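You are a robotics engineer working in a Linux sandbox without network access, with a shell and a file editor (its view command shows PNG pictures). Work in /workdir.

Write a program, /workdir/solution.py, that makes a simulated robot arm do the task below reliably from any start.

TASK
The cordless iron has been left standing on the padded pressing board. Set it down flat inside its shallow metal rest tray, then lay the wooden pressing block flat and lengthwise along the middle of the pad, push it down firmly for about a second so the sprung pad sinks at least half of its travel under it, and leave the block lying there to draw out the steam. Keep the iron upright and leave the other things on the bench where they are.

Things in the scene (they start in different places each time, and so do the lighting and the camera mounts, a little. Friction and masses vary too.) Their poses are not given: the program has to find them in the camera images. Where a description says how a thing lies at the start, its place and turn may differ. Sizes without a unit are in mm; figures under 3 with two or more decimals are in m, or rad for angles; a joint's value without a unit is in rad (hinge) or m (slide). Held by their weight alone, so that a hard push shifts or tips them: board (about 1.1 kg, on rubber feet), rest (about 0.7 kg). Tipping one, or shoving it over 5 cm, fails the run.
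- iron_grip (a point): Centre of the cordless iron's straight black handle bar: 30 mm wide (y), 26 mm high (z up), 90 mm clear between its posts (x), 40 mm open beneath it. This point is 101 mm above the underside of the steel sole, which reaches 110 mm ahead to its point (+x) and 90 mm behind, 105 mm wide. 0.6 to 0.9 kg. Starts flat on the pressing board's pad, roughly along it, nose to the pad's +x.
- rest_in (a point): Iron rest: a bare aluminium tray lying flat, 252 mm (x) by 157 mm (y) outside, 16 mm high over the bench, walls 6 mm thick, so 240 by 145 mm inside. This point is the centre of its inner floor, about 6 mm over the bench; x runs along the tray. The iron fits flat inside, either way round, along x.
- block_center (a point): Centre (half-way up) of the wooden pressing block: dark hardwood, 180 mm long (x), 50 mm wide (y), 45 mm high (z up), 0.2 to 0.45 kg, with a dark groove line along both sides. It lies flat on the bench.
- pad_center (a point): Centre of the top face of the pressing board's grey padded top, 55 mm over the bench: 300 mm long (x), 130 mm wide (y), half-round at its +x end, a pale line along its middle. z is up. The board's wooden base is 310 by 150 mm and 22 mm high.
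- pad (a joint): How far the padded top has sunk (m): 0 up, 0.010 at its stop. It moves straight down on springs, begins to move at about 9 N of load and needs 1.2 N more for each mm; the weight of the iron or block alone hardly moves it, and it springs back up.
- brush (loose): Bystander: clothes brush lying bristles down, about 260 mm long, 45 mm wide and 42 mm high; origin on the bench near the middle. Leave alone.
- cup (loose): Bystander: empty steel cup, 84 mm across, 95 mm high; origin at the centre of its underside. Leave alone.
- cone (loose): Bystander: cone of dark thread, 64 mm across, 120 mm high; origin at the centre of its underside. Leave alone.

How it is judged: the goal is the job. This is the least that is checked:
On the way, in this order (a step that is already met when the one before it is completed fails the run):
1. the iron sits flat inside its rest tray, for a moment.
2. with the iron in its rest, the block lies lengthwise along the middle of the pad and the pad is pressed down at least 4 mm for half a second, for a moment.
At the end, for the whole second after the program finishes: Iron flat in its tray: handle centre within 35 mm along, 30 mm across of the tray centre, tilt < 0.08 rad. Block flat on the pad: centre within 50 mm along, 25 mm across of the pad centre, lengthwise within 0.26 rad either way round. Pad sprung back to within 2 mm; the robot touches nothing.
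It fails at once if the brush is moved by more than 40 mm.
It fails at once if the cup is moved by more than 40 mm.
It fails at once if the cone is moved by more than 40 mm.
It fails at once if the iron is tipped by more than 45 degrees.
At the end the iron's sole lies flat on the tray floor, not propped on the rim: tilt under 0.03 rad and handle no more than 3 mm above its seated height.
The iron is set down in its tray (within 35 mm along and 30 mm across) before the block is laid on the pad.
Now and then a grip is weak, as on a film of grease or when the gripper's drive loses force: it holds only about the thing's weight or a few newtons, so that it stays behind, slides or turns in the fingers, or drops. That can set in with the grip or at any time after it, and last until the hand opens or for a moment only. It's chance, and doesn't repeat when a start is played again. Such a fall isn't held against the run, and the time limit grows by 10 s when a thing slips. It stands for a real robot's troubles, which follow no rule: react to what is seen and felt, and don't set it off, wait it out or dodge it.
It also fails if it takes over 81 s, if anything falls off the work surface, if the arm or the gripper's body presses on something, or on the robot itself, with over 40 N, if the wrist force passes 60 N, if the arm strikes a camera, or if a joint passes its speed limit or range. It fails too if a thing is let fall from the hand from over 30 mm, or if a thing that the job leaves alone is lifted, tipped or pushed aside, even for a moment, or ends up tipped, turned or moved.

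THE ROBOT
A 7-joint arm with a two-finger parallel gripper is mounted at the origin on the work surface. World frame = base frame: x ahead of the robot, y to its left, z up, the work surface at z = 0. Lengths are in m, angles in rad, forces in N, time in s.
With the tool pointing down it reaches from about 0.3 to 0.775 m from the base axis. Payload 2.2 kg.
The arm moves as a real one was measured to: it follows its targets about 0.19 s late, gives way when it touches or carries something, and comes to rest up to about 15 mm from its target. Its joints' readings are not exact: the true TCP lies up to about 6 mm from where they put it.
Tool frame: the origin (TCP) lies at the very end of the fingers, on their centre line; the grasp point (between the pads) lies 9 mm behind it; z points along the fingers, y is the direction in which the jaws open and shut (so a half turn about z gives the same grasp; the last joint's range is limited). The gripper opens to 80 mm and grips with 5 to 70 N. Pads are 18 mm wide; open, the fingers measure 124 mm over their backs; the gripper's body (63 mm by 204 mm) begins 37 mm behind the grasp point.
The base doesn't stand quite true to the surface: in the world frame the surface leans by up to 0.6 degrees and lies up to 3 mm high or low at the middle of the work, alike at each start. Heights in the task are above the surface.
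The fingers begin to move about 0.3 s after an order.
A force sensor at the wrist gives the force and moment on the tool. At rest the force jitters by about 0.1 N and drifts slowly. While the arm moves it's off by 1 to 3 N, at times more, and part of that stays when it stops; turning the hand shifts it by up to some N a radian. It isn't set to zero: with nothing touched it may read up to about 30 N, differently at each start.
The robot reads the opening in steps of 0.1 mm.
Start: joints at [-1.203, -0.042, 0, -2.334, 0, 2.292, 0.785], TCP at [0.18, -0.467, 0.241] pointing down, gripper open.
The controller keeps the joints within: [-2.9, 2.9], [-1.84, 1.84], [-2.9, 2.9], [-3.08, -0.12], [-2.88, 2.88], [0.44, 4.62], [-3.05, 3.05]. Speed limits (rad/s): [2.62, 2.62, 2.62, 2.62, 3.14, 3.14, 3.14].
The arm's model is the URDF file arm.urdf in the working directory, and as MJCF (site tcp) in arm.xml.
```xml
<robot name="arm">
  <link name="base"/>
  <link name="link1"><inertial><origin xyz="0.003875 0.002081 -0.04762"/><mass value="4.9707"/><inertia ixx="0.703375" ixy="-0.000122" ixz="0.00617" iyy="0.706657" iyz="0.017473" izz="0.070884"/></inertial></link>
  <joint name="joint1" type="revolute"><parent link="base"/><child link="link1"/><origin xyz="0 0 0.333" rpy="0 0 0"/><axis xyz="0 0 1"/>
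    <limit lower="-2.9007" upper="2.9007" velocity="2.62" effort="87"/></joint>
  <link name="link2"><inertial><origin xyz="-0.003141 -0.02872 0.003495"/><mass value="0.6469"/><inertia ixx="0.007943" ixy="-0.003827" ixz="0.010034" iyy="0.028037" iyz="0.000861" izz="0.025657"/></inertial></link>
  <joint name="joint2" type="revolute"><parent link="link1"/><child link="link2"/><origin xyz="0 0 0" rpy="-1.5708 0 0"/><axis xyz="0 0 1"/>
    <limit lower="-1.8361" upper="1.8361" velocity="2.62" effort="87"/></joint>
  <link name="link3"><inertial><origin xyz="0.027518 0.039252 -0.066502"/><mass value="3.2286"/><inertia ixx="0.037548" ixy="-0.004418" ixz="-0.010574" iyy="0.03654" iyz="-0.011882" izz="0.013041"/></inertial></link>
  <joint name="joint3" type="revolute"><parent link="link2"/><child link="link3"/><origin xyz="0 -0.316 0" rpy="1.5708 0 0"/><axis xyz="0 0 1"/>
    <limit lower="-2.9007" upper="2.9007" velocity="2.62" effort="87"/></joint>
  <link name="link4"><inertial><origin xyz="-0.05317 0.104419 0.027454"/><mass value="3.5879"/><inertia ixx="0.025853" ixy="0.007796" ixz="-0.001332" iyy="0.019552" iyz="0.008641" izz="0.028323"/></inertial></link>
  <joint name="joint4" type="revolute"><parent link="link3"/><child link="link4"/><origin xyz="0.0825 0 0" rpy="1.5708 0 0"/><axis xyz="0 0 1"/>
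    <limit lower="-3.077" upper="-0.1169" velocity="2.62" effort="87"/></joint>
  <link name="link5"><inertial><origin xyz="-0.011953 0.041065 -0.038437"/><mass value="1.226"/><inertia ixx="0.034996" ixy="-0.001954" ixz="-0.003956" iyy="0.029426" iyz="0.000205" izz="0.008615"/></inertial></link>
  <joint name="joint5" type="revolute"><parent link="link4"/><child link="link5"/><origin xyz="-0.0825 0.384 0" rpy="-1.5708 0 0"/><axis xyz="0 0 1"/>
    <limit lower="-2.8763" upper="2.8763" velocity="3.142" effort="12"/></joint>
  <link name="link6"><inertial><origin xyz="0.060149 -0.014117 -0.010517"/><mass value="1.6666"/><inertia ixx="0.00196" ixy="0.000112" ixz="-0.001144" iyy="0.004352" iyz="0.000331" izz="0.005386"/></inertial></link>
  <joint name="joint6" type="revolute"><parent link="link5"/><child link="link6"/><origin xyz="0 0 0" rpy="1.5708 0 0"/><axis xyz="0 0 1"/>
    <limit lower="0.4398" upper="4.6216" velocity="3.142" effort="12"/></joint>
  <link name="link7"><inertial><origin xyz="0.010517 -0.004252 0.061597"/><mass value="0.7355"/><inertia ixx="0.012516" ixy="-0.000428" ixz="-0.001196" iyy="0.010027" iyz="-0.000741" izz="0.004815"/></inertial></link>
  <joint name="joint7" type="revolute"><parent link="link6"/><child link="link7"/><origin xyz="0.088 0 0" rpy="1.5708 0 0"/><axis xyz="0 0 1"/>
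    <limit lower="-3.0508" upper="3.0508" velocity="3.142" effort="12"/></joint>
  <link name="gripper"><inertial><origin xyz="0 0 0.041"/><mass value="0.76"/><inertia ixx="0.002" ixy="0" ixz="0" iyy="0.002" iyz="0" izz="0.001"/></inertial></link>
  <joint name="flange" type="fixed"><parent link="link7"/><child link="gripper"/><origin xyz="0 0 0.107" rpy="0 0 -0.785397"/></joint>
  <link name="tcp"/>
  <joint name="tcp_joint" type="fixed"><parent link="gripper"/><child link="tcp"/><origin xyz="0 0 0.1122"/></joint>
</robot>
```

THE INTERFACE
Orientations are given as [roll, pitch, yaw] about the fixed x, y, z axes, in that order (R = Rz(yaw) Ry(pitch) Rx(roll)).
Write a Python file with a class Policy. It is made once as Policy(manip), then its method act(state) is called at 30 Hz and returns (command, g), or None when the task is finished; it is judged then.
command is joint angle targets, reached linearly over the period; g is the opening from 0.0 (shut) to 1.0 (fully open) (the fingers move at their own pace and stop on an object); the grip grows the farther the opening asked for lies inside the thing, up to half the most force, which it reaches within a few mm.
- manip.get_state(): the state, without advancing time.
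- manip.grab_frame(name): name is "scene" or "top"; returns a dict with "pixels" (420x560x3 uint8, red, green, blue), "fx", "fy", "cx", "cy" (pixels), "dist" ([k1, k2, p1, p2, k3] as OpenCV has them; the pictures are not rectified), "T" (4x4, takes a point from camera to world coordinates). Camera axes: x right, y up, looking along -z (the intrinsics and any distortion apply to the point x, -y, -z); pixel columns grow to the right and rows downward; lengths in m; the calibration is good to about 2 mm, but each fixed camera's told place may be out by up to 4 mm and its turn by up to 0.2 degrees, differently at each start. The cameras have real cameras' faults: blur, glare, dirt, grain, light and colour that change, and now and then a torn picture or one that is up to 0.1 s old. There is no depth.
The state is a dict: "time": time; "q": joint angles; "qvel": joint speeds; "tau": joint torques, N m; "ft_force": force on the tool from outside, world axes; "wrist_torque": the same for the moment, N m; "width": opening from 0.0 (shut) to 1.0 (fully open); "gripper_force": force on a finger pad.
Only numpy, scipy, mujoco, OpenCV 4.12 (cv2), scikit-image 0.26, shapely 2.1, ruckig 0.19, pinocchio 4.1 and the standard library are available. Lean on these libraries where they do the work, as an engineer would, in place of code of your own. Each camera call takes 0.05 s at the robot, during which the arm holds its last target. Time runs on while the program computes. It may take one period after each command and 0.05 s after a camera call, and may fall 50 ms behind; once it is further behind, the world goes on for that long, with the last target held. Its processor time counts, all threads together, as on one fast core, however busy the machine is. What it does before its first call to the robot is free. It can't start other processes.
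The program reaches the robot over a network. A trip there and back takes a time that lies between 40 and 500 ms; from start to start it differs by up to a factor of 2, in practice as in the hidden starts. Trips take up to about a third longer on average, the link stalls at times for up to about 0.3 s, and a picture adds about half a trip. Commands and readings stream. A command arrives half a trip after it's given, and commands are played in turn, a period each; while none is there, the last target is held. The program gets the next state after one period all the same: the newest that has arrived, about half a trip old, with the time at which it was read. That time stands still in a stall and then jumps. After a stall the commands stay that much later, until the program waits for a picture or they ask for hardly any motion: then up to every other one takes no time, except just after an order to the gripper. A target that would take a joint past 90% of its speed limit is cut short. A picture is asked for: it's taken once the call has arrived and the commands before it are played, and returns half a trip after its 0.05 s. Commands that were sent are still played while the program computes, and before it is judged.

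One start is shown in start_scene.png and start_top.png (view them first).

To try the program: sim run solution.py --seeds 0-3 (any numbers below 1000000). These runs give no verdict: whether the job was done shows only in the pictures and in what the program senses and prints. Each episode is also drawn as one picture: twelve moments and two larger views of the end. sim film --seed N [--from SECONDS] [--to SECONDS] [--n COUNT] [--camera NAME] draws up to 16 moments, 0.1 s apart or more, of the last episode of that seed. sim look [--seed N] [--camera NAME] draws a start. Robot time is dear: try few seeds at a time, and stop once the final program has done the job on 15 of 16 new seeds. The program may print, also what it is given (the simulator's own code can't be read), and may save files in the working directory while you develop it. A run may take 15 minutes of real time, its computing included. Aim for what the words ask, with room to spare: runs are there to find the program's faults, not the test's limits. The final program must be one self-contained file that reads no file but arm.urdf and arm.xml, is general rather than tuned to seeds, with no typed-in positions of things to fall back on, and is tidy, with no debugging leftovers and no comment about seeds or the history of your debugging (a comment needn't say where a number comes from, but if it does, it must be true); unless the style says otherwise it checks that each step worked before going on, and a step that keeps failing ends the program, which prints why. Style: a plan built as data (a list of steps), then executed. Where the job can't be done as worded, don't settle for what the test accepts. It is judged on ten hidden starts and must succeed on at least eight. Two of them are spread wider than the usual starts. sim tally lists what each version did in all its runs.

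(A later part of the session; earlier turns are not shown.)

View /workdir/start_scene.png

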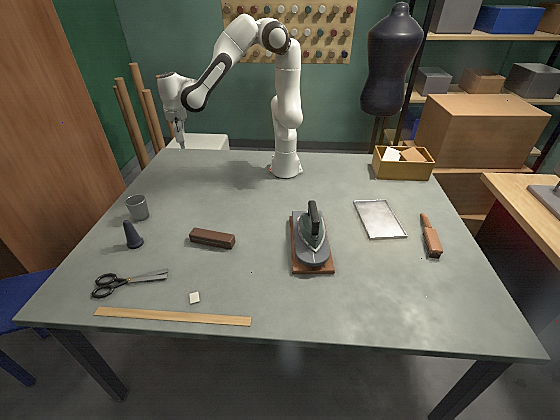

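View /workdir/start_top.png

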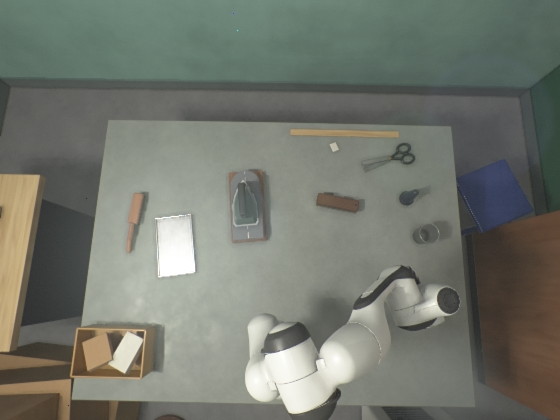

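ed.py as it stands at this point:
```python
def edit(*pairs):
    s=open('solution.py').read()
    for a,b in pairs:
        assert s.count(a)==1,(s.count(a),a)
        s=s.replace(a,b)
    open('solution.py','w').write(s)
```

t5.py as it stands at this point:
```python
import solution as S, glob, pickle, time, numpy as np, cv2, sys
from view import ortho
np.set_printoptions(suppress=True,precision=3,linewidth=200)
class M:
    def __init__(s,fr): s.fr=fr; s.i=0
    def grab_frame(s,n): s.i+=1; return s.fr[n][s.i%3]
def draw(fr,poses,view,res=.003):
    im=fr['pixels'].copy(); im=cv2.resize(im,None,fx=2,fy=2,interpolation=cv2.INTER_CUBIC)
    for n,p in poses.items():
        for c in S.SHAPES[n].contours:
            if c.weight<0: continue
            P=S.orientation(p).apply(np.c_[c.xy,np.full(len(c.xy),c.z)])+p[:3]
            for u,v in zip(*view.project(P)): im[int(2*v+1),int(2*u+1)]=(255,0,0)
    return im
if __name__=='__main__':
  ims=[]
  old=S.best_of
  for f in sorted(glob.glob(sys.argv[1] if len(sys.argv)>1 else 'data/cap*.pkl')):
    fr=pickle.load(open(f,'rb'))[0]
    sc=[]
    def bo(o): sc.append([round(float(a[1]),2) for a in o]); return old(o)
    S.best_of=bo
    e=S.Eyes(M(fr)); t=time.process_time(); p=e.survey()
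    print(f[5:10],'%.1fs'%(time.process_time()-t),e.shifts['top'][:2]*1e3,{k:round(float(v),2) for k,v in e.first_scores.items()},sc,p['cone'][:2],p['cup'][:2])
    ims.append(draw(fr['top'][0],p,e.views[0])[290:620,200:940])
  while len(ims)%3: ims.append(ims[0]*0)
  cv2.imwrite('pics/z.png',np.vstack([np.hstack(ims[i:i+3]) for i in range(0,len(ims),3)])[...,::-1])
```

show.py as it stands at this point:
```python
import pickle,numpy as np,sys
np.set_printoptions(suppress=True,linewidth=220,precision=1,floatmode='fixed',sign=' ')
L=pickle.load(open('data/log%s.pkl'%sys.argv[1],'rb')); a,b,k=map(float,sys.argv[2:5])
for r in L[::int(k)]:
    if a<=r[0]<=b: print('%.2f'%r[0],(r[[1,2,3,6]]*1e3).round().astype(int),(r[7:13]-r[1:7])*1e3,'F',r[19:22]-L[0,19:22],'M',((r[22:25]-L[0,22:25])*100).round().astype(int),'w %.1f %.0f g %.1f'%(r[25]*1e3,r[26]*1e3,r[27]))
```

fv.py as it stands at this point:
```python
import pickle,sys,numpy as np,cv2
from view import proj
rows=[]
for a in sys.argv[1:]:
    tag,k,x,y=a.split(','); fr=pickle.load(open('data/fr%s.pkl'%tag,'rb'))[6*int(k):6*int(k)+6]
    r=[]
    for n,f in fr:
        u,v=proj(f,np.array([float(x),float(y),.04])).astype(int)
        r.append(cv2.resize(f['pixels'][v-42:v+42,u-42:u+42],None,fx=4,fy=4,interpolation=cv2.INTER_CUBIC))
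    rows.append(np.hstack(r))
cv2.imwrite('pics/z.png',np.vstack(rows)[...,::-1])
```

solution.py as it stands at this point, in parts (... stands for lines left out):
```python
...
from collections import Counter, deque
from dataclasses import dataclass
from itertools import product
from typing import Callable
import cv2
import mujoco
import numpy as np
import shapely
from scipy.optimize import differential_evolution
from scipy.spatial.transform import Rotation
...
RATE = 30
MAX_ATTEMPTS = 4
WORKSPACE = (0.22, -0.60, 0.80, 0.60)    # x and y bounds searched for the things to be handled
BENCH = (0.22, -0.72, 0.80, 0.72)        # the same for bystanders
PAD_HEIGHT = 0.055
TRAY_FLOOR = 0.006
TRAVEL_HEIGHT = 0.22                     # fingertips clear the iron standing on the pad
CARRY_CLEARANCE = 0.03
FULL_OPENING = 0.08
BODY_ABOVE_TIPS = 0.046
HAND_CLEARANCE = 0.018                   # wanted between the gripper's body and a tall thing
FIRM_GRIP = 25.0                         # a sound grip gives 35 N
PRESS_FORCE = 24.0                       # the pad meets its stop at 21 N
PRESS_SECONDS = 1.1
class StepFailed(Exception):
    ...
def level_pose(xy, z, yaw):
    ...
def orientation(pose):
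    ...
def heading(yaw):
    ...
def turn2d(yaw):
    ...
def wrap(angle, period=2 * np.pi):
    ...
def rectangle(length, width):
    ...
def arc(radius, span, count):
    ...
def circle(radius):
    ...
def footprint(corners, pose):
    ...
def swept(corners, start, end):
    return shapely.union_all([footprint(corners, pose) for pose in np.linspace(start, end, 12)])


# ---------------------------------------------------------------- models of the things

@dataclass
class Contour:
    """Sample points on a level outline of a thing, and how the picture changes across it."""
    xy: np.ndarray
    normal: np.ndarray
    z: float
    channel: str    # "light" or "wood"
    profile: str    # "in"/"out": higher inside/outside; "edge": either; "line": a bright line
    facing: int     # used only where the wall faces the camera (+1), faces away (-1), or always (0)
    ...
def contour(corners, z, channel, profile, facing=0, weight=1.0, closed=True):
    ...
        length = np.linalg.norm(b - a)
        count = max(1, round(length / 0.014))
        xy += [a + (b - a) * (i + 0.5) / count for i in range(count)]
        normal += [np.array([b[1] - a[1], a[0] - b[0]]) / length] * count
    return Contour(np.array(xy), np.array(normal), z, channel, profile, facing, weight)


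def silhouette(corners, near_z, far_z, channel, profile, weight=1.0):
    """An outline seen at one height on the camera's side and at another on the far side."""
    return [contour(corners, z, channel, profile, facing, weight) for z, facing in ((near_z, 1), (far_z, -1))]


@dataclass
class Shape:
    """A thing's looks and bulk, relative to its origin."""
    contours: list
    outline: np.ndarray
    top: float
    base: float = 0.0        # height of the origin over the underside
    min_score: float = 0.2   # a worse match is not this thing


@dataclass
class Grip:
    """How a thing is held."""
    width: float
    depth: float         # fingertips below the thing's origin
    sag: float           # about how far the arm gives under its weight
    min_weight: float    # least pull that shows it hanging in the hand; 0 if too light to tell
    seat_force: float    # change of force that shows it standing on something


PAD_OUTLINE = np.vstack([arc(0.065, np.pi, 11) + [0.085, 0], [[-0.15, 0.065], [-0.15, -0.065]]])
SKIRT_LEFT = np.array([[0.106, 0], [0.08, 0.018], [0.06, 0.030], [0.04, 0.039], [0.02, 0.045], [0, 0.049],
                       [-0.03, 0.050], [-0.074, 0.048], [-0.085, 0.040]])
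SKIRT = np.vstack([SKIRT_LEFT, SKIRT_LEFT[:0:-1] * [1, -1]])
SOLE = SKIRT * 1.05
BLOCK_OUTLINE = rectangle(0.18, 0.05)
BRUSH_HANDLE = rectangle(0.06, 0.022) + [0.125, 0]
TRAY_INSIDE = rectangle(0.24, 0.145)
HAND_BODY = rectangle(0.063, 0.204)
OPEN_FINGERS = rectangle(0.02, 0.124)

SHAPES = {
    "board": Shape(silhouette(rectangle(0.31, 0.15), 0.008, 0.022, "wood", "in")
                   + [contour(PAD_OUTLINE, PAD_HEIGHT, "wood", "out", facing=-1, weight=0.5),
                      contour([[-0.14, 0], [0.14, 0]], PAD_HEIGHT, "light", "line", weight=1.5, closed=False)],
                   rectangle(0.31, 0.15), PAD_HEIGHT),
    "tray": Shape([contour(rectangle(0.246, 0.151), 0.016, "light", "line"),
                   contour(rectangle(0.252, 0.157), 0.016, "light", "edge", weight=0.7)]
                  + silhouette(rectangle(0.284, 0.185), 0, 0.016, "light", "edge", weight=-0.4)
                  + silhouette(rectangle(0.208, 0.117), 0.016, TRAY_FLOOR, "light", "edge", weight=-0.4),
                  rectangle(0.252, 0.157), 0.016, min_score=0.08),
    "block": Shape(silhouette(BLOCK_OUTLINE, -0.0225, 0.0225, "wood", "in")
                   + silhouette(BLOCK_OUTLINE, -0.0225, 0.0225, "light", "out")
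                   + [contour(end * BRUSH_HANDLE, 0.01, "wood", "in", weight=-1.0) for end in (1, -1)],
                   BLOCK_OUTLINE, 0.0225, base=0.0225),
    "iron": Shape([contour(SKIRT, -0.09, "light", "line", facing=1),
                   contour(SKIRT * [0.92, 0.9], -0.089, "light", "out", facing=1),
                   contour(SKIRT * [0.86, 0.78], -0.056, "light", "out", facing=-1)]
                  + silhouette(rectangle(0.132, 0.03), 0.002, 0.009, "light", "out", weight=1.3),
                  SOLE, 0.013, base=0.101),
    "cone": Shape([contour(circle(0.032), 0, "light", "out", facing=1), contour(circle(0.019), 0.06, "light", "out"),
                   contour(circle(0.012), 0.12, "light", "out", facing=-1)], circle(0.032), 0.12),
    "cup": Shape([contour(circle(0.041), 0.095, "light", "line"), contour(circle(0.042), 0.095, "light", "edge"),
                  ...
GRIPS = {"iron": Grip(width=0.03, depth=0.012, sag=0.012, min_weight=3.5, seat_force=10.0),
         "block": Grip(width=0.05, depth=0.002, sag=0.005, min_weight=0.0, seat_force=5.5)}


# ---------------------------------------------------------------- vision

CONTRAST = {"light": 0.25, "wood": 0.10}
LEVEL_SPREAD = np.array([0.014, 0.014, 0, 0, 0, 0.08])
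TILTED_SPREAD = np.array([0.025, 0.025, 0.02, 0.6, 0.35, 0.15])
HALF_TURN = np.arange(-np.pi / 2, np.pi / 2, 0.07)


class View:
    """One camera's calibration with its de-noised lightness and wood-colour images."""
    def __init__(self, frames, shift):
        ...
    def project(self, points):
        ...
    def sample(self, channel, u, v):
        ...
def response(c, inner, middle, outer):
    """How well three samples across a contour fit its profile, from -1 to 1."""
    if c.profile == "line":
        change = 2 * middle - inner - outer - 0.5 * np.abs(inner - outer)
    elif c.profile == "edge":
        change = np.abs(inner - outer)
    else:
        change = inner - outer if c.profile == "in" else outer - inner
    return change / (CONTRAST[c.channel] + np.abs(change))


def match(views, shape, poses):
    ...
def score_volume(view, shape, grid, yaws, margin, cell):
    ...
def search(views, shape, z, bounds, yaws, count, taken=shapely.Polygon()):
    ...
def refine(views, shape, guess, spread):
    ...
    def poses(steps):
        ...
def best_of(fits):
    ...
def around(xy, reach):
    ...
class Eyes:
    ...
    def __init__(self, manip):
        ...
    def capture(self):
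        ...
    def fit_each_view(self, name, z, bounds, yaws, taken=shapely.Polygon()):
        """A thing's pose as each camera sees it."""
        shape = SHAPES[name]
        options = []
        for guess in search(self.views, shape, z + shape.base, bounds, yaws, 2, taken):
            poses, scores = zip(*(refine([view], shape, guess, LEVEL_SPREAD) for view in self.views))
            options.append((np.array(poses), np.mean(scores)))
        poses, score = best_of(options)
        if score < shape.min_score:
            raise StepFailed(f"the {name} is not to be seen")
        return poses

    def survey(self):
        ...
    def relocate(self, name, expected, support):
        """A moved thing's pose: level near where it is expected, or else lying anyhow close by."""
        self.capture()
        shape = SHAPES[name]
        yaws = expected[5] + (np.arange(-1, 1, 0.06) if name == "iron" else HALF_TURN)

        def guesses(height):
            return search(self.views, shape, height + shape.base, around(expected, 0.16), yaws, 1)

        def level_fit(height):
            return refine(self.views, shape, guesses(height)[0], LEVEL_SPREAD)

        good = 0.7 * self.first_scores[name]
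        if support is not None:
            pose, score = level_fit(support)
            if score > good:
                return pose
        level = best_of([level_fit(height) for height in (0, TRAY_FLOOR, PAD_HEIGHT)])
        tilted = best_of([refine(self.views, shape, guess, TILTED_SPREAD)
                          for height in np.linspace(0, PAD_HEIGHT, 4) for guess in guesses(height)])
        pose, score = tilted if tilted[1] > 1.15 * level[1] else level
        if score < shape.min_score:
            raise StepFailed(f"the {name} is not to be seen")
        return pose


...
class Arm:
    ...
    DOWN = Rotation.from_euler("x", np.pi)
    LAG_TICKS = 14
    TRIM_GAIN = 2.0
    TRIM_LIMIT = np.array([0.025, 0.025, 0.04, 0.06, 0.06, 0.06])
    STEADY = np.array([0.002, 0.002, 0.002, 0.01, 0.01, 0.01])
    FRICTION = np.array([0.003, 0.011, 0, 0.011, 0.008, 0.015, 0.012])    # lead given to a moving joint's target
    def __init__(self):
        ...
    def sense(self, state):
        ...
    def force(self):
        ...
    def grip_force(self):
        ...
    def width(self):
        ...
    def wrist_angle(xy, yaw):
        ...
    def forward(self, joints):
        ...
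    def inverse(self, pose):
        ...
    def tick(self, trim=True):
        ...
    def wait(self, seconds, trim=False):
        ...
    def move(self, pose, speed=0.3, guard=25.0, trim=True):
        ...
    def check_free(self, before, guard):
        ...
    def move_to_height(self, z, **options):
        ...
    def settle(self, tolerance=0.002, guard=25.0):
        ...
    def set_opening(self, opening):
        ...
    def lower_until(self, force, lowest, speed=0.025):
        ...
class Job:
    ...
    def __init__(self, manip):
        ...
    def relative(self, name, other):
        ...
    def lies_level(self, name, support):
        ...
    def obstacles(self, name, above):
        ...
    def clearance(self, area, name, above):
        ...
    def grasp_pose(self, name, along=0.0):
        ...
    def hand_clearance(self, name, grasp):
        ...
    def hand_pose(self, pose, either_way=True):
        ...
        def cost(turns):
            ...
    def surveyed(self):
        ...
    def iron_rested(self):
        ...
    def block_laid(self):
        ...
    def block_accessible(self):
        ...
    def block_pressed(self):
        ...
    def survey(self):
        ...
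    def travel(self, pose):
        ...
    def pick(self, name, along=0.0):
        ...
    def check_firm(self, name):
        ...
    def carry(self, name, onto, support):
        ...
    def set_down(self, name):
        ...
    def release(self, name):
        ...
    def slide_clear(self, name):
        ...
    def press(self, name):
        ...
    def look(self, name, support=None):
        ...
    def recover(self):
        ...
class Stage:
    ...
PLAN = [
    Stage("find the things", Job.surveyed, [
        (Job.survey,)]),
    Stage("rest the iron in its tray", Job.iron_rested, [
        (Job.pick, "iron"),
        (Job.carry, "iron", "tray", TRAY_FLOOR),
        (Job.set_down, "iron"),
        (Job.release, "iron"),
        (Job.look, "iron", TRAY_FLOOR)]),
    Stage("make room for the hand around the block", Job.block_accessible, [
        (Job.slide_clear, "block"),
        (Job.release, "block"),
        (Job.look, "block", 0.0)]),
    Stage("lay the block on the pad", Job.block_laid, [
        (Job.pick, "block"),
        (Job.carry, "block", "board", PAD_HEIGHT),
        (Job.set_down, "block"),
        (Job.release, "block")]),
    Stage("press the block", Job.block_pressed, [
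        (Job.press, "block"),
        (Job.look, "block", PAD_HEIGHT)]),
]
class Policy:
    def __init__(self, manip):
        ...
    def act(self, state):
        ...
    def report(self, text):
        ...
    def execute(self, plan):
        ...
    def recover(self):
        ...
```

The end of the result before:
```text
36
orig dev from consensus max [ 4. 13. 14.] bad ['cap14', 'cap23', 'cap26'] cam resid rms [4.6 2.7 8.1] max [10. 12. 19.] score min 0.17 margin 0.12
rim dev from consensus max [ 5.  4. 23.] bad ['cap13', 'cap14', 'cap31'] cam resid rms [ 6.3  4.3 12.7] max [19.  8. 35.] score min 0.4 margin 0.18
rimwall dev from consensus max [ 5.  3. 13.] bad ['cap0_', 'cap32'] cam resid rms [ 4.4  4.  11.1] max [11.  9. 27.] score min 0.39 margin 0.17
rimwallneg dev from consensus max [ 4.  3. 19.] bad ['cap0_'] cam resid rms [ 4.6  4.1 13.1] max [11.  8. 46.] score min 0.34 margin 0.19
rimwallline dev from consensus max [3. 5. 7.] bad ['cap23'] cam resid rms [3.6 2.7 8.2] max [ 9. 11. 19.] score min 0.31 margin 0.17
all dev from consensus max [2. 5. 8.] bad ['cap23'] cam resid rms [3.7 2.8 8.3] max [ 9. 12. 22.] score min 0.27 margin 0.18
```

```bash
cd /workdir; python3 - <<'E'
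from ed import edit
s=open('solution.py').read()
a=s.index('    "tray": Shape('); b=s.index('    "block": Shape(')
edit((s[a:b],'''    "tray": Shape([contour(rectangle(0.246, 0.151), 0.016, "light", "edge"),
                   contour(rectangle(0.246, 0.151), 0.016, "light", "line", weight=0.4),
                   contour(rectangle(0.252, 0.157), 0.006, "light", "edge", facing=1, weight=0.7),
                   contour(TRAY_INSIDE, 0.010, "light", "edge", facing=-1, weight=0.7)],
                  rectangle(0.252, 0.157), 0.016),
'''),
('change = np.abs(inner - outer)\n    else','change = np.abs(inner - middle) + np.abs(middle - outer)\n    else'),
('"edge": either;','"edge": any change;'),
('''    min_score: float = 0.2   # a worse match is not this thing
''',''),('base: float = 0.0        #','base: float = 0.0    #'),
('LEVEL_SPREAD = ','MIN_SCORE = 0.2\nLEVEL_SPREAD = '),
('''best_of(options)
        if score < shape.min_score:''','''best_of(options)
        if score < MIN_SCORE:'''),
('''else level
        if score < shape.min_score:''','''else level
        if score < MIN_SCORE:'''),
('''    facing: int     # used only where the wall faces the camera (+1), faces away (-1), or always (0)''','''    facing: int     # used where the wall faces the camera (+1), where it faces away (-1), or always (0)'''),
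('''"light", "line"), contour(circle(0.042), 0.095, "light", "edge"),''','''"light", "line"), contour(circle(0.041), 0.095, "light", "edge"),'''),
('''def silhouette(corners, near_z, far_z, channel, profile, weight=1.0):
    """An outline seen at one height on the camera's side and at another on the far side."""
    return [contour(corners, z, channel, profile, facing, weight) for z, facing in ((near_z, 1), (far_z, -1))]''','''def silhouette(corners, bottom, top, channel, profile, weight=1.0):
    """A prism's outline: its bottom edge on the camera's side and its top edge on the far side."""
    return [contour(corners, z, channel, profile, facing, weight) for z, facing in ((bottom, 1), (top, -1))]'''),
)
E
OMP_NUM_THREADS=1 python3 t5.py | cut -c1-220; python3 -c "
import cv2;a=cv2.imread('pics/z.png');cv2.imwrite('pics/z2.png',a[990:3000]);"; python3 fv.py 217599399_6817,6,.54,-.41; python3 show.py 217599399_6817 32 45 8
```

View /workdir/pics/z2.png

View /workdir/pics/z.png

```text
cap0_ 3.0s [ 5.319 -3.672] {'board': 0.35, 'iron': 0.46, 'tray': 0.45, 'block': 0.49} [[0.36, 0.24], [0.46, 0.22], [0.46, 0.27], [0.49, 0.33]] [ 0.59  -0.525] [ 0.47  -0.555]
cap10 2.6s [ 5.482 -0.465] {'board': 0.37, 'iron': 0.44, 'tray': 0.4, 'block': 0.52} [[0.37, 0.24], [0.45, 0.18], [0.41, 0.27], [0.52, 0.35]] [ 0.605 -0.54 ] [ 0.505 -0.57 ]
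cap11 2.6s [4.368 2.652] {'board': 0.34, 'iron': 0.48, 'tray': 0.38, 'block': 0.61} [[0.35, 0.22], [0.49, 0.18], [0.4, 0.24], [0.61, 0.38]] [ 0.57 -0.57] [ 0.445 -0.565]
cap12 2.8s [ 3.386 -1.268] {'board': 0.3, 'iron': 0.41, 'tray': 0.39, 'block': 0.45} [[0.3, 0.19], [0.43, 0.18], [0.4, 0.3], [0.46, 0.34]] [ 0.565 -0.605] [ 0.4   -0.615]
cap13 2.6s [ 1.925 -0.625] {'board': 0.29, 'iron': 0.44, 'tray': 0.41, 'block': 0.57} [[0.29, 0.21], [0.45, 0.16], [0.42, 0.25], [0.59, 0.39]] [ 0.61 -0.57] [ 0.435 -0.54 ]
cap14 2.5s [ 3.259 -0.361] {'board': 0.32, 'iron': 0.47, 'tray': 0.37, 'block': 0.54} [[0.34, 0.23], [0.48, 0.19], [0.38, 0.23], [0.55, 0.34]] [ 0.59 -0.57] [ 0.48  -0.585]
cap15 2.4s [ 4.914 -1.475] {'board': 0.33, 'iron': 0.46, 'tray': 0.4, 'block': 0.5} [[0.33, 0.22], [0.47, 0.23], [0.41, 0.28], [0.52, 0.36]] [ 0.59  -0.565] [ 0.49 -0.58]
cap16 2.4s [4.674 0.824] {'board': 0.24, 'iron': 0.43, 'tray': 0.39, 'block': 0.48} [[0.26, 0.14], [0.43, 0.14], [0.4, 0.23], [0.48, 0.29]] [ 0.55  -0.515] [ 0.445 -0.565]
cap17 2.7s [-0.129 -1.568] {'board': 0.32, 'iron': 0.49, 'tray': 0.44, 'block': 0.57} [[0.32, 0.19], [0.5, 0.23], [0.45, 0.31], [0.57, 0.38]] [ 0.545 -0.59 ] [ 0.435 -0.6  ]
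cap18 2.5s [5.385 4.47 ] {'board': 0.39, 'iron': 0.49, 'tray': 0.34, 'block': 0.55} [[0.4, 0.27], [0.49, 0.24], [0.36, 0.27], [0.56, 0.33]] [ 0.57 -0.57] [ 0.46 -0.61]
cap19 2.4s [ 7.411 -2.299] {'board': 0.36, 'iron': 0.51, 'tray': 0.44, 'block': 0.57} [[0.37, 0.21], [0.52, 0.23], [0.46, 0.24], [0.58, 0.36]] [ 0.585 -0.53 ] [ 0.455 -0.57 ]
cap1_ 2.4s [-3.713 -0.15 ] {'board': 0.38, 'iron': 0.45, 'tray': 0.41, 'block': 0.48} [[0.39, 0.26], [0.46, 0.17], [0.41, 0.24], [0.49, 0.4]] [ 0.63 -0.59] [ 0.46  -0.545]
cap20 2.6s [3.916 1.007] {'board': 0.44, 'iron': 0.48, 'tray': 0.44, 'block': 0.53} [[0.44, 0.33], [0.49, 0.22], [0.45, 0.32], [0.53, 0.36]] [ 0.57  -0.565] [ 0.47 -0.61]
cap21 2.7s [1.602 2.938] {'board': 0.38, 'iron': 0.45, 'tray': 0.42, 'block': 0.6} [[0.38, 0.26], [0.46, 0.31], [0.42, 0.22], [0.6, 0.36]] [ 0.56  -0.505] [ 0.485 -0.56 ]
cap22 2.6s [1.572 1.91 ] {'board': 0.35, 'iron': 0.54, 'tray': 0.38, 'block': 0.59} [[0.37, 0.2], [0.56, 0.23], [0.4, 0.24], [0.59, 0.41]] [ 0.6 -0.5] [ 0.47 -0.56]
cap23 2.4s [-0.685 -1.917] {'board': 0.31, 'iron': 0.47, 'tray': 0.3, 'block': 0.59} [[0.32, 0.2], [0.47, 0.22], [0.31, 0.19], [0.59, 0.38]] [ 0.6  -0.56] [ 0.475 -0.61 ]
cap24 2.5s [ 6.114 -2.928] {'board': 0.35, 'iron': 0.51, 'tray': 0.47, 'block': 0.62} [[0.38, 0.25], [0.51, 0.2], [0.47, 0.32], [0.63, 0.46]] [ 0.56  -0.625] [ 0.46 -0.59]
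cap25 2.7s [6.053 2.21 ] {'board': 0.43, 'iron': 0.46, 'tray': 0.39, 'block': 0.52} [[0.43, 0.31], [0.46, 0.25], [0.4, 0.27], [0.52, 0.35]] [ 0.585 -0.545] [ 0.485 -0.585]
cap26 2.9s [3.    3.538] {'board': 0.36, 'iron': 0.48, 'tray': 0.37, 'block': 0.55} [[0.36, 0.22], [0.49, 0.27], [0.37, 0.21], [0.55, 0.34]] [ 0.61  -0.535] [ 0.49 -0.62]
cap27 2.5s [ 4.683 -0.68 ] {'board': 0.32, 'iron': 0.42, 'tray': 0.36, 'block': 0.58} [[0.32, 0.2], [0.44, 0.2], [0.37, 0.23], [0.58, 0.32]] [ 0.6   -0.565] [ 0.47 -0.57]
cap28 2.6s [5.106 1.451] {'board': 0.29, 'iron': 0.48, 'tray': 0.45, 'block': 0.59} [[0.31, 0.19], [0.5, 0.24], [0.46, 0.3], [0.6, 0.39]] [ 0.695 -0.665] [ 0.485 -0.605]
cap29 2.9s [ 5.656 -0.175] {'board': 0.3, 'iron': 0.53, 'tray': 0.44, 'block': 0.5} [[0.32, 0.2], [0.53, 0.23], [0.44, 0.29], [0.53, 0.34]] [ 0.62 -0.51] [ 0.485 -0.595]
cap2_ 2.8s [2.747 1.639] {'board': 0.37, 'iron': 0.5, 'tray': 0.39, 'block': 0.57} [[0.37, 0.22], [0.51, 0.24], [0.39, 0.23], [0.58, 0.36]] [ 0.545 -0.53 ] [ 0.47 -0.61]
cap30 2.9s [ 5.378 -0.899] {'board': 0.37, 'iron': 0.43, 'tray': 0.36, 'block': 0.5} [[0.37, 0.26], [0.44, 0.16], [0.37, 0.21], [0.51, 0.29]] [ 0.585 -0.565] [ 0.445 -0.595]
cap31 2.5s [-2.39  -1.094] {'board': 0.38, 'iron': 0.47, 'tray': 0.4, 'block': 0.6} [[0.39, 0.28], [0.48, 0.22], [0.42, 0.22], [0.6, 0.43]] [ 0.615 -0.575] [ 0.49  -0.605]
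cap32 2.5s [1.758 0.977] {'board': 0.33, 'iron': 0.52, 'tray': 0.4, 'block': 0.53} [[0.34, 0.22], [0.53, 0.21], [0.43, 0.26], [0.54, 0.36]] [ 0.59 -0.6 ] [ 0.435 -0.545]
cap33 2.5s [ 0.647 -3.497] {'board': 0.27, 'iron': 0.5, 'tray': 0.39, 'block': 0.59} [[0.31, 0.19], [0.51, 0.21], [0.4, 0.24], [0.59, 0.38]] [ 0.555 -0.535] [ 0.455 -0.575]
cap34 2.7s [1.994 1.362] {'board': 0.44, 'iron': 0.5, 'tray': 0.49, 'block': 0.61} [[0.44, 0.32], [0.52, 0.24], [0.49, 0.29], [0.61, 0.41]] [ 0.57  -0.595] [ 0.445 -0.535]
cap35 2.9s [ 3.086 -2.391] {'board': 0.34, 'iron': 0.43, 'tray': 0.36, 'block': 0.6} [[0.35, 0.22], [0.44, 0.25], [0.37, 0.24], [0.6, 0.43]] [ 0.585 -0.53 ] [ 0.445 -0.58 ]
cap3_ 2.9s [-0.232  2.081] {'board': 0.37, 'iron': 0.46, 'tray': 0.41, 'block': 0.57} [[0.38, 0.24], [0.47, 0.2], [0.42, 0.26], [0.58, 0.37]] [ 0.595 -0.575] [ 0.42  -0.535]
cap4_ 2.7s [1.04  0.667] {'board': 0.33, 'iron': 0.45, 'tray': 0.41, 'block': 0.53} [[0.33, 0.2], [0.46, 0.21], [0.42, 0.28], [0.55, 0.35]] [ 0.59  -0.595] [ 0.455 -0.595]
cap5_ 2.7s [ 3.435 -0.532] {'board': 0.36, 'iron': 0.49, 'tray': 0.39, 'block': 0.57} [[0.36, 0.27], [0.49, 0.2], [0.39, 0.27], [0.59, 0.37]] [ 0.565 -0.61 ] [ 0.465 -0.555]
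cap6_ 2.9s [3.713 1.114] {'board': 0.39, 'iron': 0.47, 'tray': 0.38, 'block': 0.46} [[0.4, 0.28], [0.48, 0.23], [0.39, 0.27], [0.47, 0.28]] [ 0.56 -0.55] [ 0.475 -0.62 ]
cap7_ 2.6s [1.76  1.127] {'board': 0.31, 'iron': 0.5, 'tray': 0.41, 'block': 0.63} [[0.31, 0.18], [0.52, 0.2], [0.42, 0.21], [0.64, 0.34]] [ 0.595 -0.565] [ 0.45 -0.55]
cap8_ 2.8s [5.633 0.854] {'board': 0.36, 'iron': 0.48, 'tray': 0.38, 'block': 0.67} [[0.36, 0.24], [0.48, 0.22], [0.38, 0.24], [0.67, 0.36]] [ 0.555 -0.59 ] [ 0.44  -0.575]
cap9_ 2.4s [1.286 1.18 ] {'board': 0.32, 'iron': 0.49, 'tray': 0.37, 'block': 0.61} [[0.32, 0.23], [0.5, 0.23], [0.4, 0.23], [0.67, 0.44]] [ 0.6  -0.56] [ 0.425 -0.57 ]
32.13 [ 490 -411  124 -422] [-3.6  3.4 67.9 -8.0 13.0 13.0] F [-3.2  0.1  3.0] M [-94  32  -4] w 80.0 80 g 0.0
32.40 [ 490 -411  124 -422] [-1.9  4.2  3.9 10.6 37.5 -5.2] F [-2.6 -0.1 -0.2] M [-114   31   -6] w 80.0 80 g 0.0
32.67 [ 490 -411  124 -422] [  1.7   1.8 -13.8  17.7  37.1  -9.7] F [-2.8 -0.5  1.1] M [-108   32   -5] w 80.0 80 g 0.0
32.93 [ 490 -411  124 -422] [ 6.4 -3.1 -9.2 11.8 14.6 -7.7] F [-2.8 -0.7  1.0] M [-107   33   -6] w 80.0 80 g 0.0
33.20 [ 490 -411  124 -422] [ 8.5 -6.1 -4.0  4.9 -3.8 -1.7] F [-2.4 -0.3  1.0] M [-106   36   -4] w 80.0 80 g 0.0
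33.47 [ 490 -411  124 -422] [  8.0  -6.0   1.8   0.9 -13.7   2.2] F [-2.7 -0.4  1.1] M [-103   37   -6] w 80.0 80 g 0.0
33.73 [ 490 -411  124 -422] [  4.0  -2.6   3.9   0.3 -12.7   2.7] F [-2.7 -0.3  0.9] M [-104   37   -5] w 80.0 80 g 0.0
34.00 [ 490 -411  124 -422] [-0.0  1.1  3.2  1.5 -6.8  1.5] F [-2.5 -0.8  1.3] M [-105   34   -5] w 80.0 80 g 0.0
34.27 [ 491 -411  122 -422] [-2.5  2.3  2.9  2.8 -1.9  0.8] F [-2.6 -0.6  1.1] M [-105   35   -6] w 80.0 80 g 0.0
34.53 [ 493 -403  106 -422] [-5.2 -4.4 18.2  3.3 -0.6  0.8] F [-2.6 -0.7  1.1] M [-104   33   -7] w 80.0 80 g 0.0
34.79 [ 496 -395   88 -422] [ -9.0 -11.8  33.4  -0.2  -0.2  -1.9] F [-2.5 -0.5  1.5] M [-107   34   -5] w 80.0 80 g 0.0
35.07 [ 496 -393   83 -422] [-8.0 -4.0 19.6 -8.1  3.7 -1.5] F [-2.6 -0.6  0.6] M [-103   33   -6] w 80.0 80 g 0.0
35.33 [ 496 -393   83 -422] [-5.8  3.2  4.5 -7.9  7.1  1.1] F [-2.8 -0.4  0.9] M [-102   31   -6] w 80.0 80 g 0.0
35.60 [ 496 -393   83 -422] [-5.0  3.7  3.6 -3.9  4.7  0.2] F [-2.8 -0.7  1.1] M [-103   34   -6] w 80.0 80 g 0.0
35.87 [ 496 -393   83 -422] [-4.2  3.8  3.1 -0.7  1.3 -0.8] F [-2.9 -0.4  1.1] M [-102   35   -4] w 80.0 80 g 0.0
36.13 [ 496 -393   83 -422] [-2.1  2.3  1.2  0.5 -1.2 -1.2] F [-2.9 -0.5  1.3] M [-103   34   -6] w 80.0 80 g 0.0
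36.40 [ 496 -393   83 -422] [ 0.2  0.1 -0.8 -0.2 -3.5 -1.3] F [-2.8 -0.2  0.8] M [-105   34   -6] w 80.0 80 g 0.0
36.67 [ 496 -393   83 -422] [ 1.9 -1.5 -1.9 -1.0 -5.5 -1.3] F [-2.9 -0.4  0.9] M [-103   36   -5] w 80.0 0 g 0.0
36.92 [ 496 -393   83 -422] [ 2.3 -1.8 -1.9 -1.3 -6.2 -1.0] F [-2.9 -0.1  1.1] M [-99  37  -4] w 80.0 0 g 0.0
37.20 [ 496 -393   83 -422] [ 2.4 -1.8 -1.9 -1.3 -6.3 -1.0] F [-2.8 -0.2  1.1] M [-100   36   -5] w 63.5 0 g 0.0
37.47 [ 496 -393   83 -422] [ 5.4  0.5 -1.0  0.6 -9.1  3.5] F [-2.1  0.9  2.8] M [-90  34   0] w 38.0 0 g 28.1
37.73 [ 496 -393   83 -422] [  6.8   0.9  -0.9   2.5 -11.3   4.3] F [-2.6  1.3  1.7] M [-38   3  10] w 28.6 0 g 27.6
38.00 [ 496 -393   88 -422] [ 6.8  0.9 -5.5 41.3 -6.3  4.3] F [-2.5  1.2  1.8] M [-39   1   9] w 28.6 0 g 27.7
38.26 [ 496 -393  106 -422] [  7.1  -0.9 -24.0 187.1   8.6   5.8] F [-2.4  1.4 -1.7] M [-59   5   2] w 28.2 0 g 27.6
38.53 [ 496 -393  127 -422] [  6.4  -8.1 -38.5 214.0  16.1   6.5] F [-2.0 -0.1 -4.2] M [-62  10  -4] w 25.8 0 g 27.2
38.80 [ 496 -393  135 -422] [  2.5  -3.0 -31.6 105.9  19.1   0.7] F [-2.1 -0.1 -7.2] M [-27  22  -7] w 20.5 0 g 30.7
39.07 [ 496 -393  135 -422] [ -2.1   4.6 -21.7  40.4  13.3  -3.6] F [-2.8  0.4 -6.9] M [ 7  9 -6] w 20.5 0 g 30.9
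39.33 [ 496 -393  135 -422] [ -3.7   5.2 -20.7  34.9   8.7  -3.6] F [-2.9 -0.0 -7.8] M [ 6 10 -5] w 20.5 0 g 31.0
39.59 [ 496 -393  135 -422] [ -2.7   2.0 -12.6  17.1  -0.1  -2.0] F [-2.5 -0.2 -7.5] M [14  8 -5] w 20.5 0 g 31.0
39.87 [ 496 -393  135 -422] [ -0.9  -1.4  -1.8   0.8 -13.3  -1.6] F [-2.6 -0.4 -7.3] M [19  9 -3] w 20.5 0 g 31.0
40.13 [ 524 -402  135 -404] [-28.0   6.8   1.0  -4.6 -16.5 -18.6] F [-2.8 -0.5 -8.0] M [20 13 -5] w 20.5 0 g 31.1
40.40 [ 531 -404  129 -400] [-20.2   8.0  14.1  -4.5 -12.5  -9.0] F [-3.0 -0.3 -6.8] M [24 10 -4] w 20.5 0 g 31.0
40.67 [ 531 -404  125 -400] [ -4.7   4.4  12.7  -4.1 -10.7   1.1] F [-2.2 -1.0 -7.3] M [18  3 -3] w 20.5 0 g 30.9
40.93 [ 531 -404  125 -400] [-3.7  3.6  2.4 -1.2  1.1  1.1] F [-3.0 -0.2 -7.8] M [21  8 -5] w 20.5 0 g 31.1
41.20 [ 531 -404  125 -400] [-0.3  1.1  3.9 -1.5 -0.1  1.1] F [-2.7 -0.4 -7.4] M [16  6 -5] w 20.5 0 g 30.9
41.47 [ 531 -404  123 -400] [ 1.0  0.1  4.0 -1.4  0.2  1.2] F [-2.5 -0.4 -7.7] M [18  5 -6] w 20.5 0 g 31.0
41.73 [ 531 -404  117 -400] [ 0.5  0.5  7.4 -0.3  4.5  1.2] F [-2.8 -0.3 -7.3] M [18  4 -6] w 20.5 0 g 30.9
42.00 [ 531 -404  110 -400] [-1.0  1.6  8.0  1.9 13.4  1.2] F [-2.4 -0.6 -7.5] M [16  3 -5] w 20.5 0 g 30.9
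42.26 [ 531 -404  103 -400] [-2.3  2.3  8.8  3.7 20.4  0.8] F [-2.6 -0.4 -7.3] M [14  3 -7] w 20.5 0 g 31.0
42.52 [ 531 -404   97 -400] [-1.3  0.8  9.4  1.8 12.9 -0.0] F [-2.8 -0.7 -7.3] M [14  2 -5] w 20.5 0 g 30.9
42.80 [ 531 -404   90 -400] [ 0.0 -0.4  9.0 -0.4  4.4 -0.2] F [-2.5 -0.3 -7.3] M [19  4 -5] w 20.5 0 g 31.0
43.07 [ 531 -404   83 -400] [ 1.2 -1.4 13.3 -2.3 -2.8 -0.4] F [-3.5  0.1 -3.9] M [26 16 -4] w 20.5 0 g 29.6
43.33 [ 531 -404   77 -400] [ 1.9 -2.0 18.6 -3.4 -7.1 -0.5] F [-4.0  0.4 -1.1] M [29 23 -3] w 20.4 0 g 28.4
43.60 [ 531 -404   70 -400] [  2.4  -2.6  23.7  -4.4 -11.1  -0.6] F [-4.6  0.8  1.1] M [39 24 -5] w 20.4 0 g 27.6
43.86 [ 531 -404   92 -400] [  3.1  -3.1  -0.3  -5.5 -15.0  -0.7] F [-5.1  1.2  3.9] M [46 29 -2] w 20.2 54 g 27.1
44.13 [ 531 -404   92 -400] [  5.2  -4.8   1.8  -7.2 -21.7  -0.7] F [-2.3 -0.7 -5.6] M [17 -5 -3] w 20.2 54 g 30.1
44.40 [ 531 -404   92 -400] [  4.5  -5.7   1.8  -7.7 -21.6  -2.2] F [-3.5  2.4 -2.9] M [86 22 -4] w 39.9 54 g 4.8
44.66 [ 531 -404   98 -400] [  4.9  -5.0  -4.0  -7.3 -21.4  -1.1] F [-2.9 -1.1 -6.6] M [-5 14 -5] w 53.8 54 g 3.2
44.93 [ 531 -404  137 -400] [  4.8  -5.5 -41.2  -7.4 -21.7  -1.9] F [-1.9  0.2 -8.7] M [19 -9 -4] w 54.0 54 g 3.6
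```

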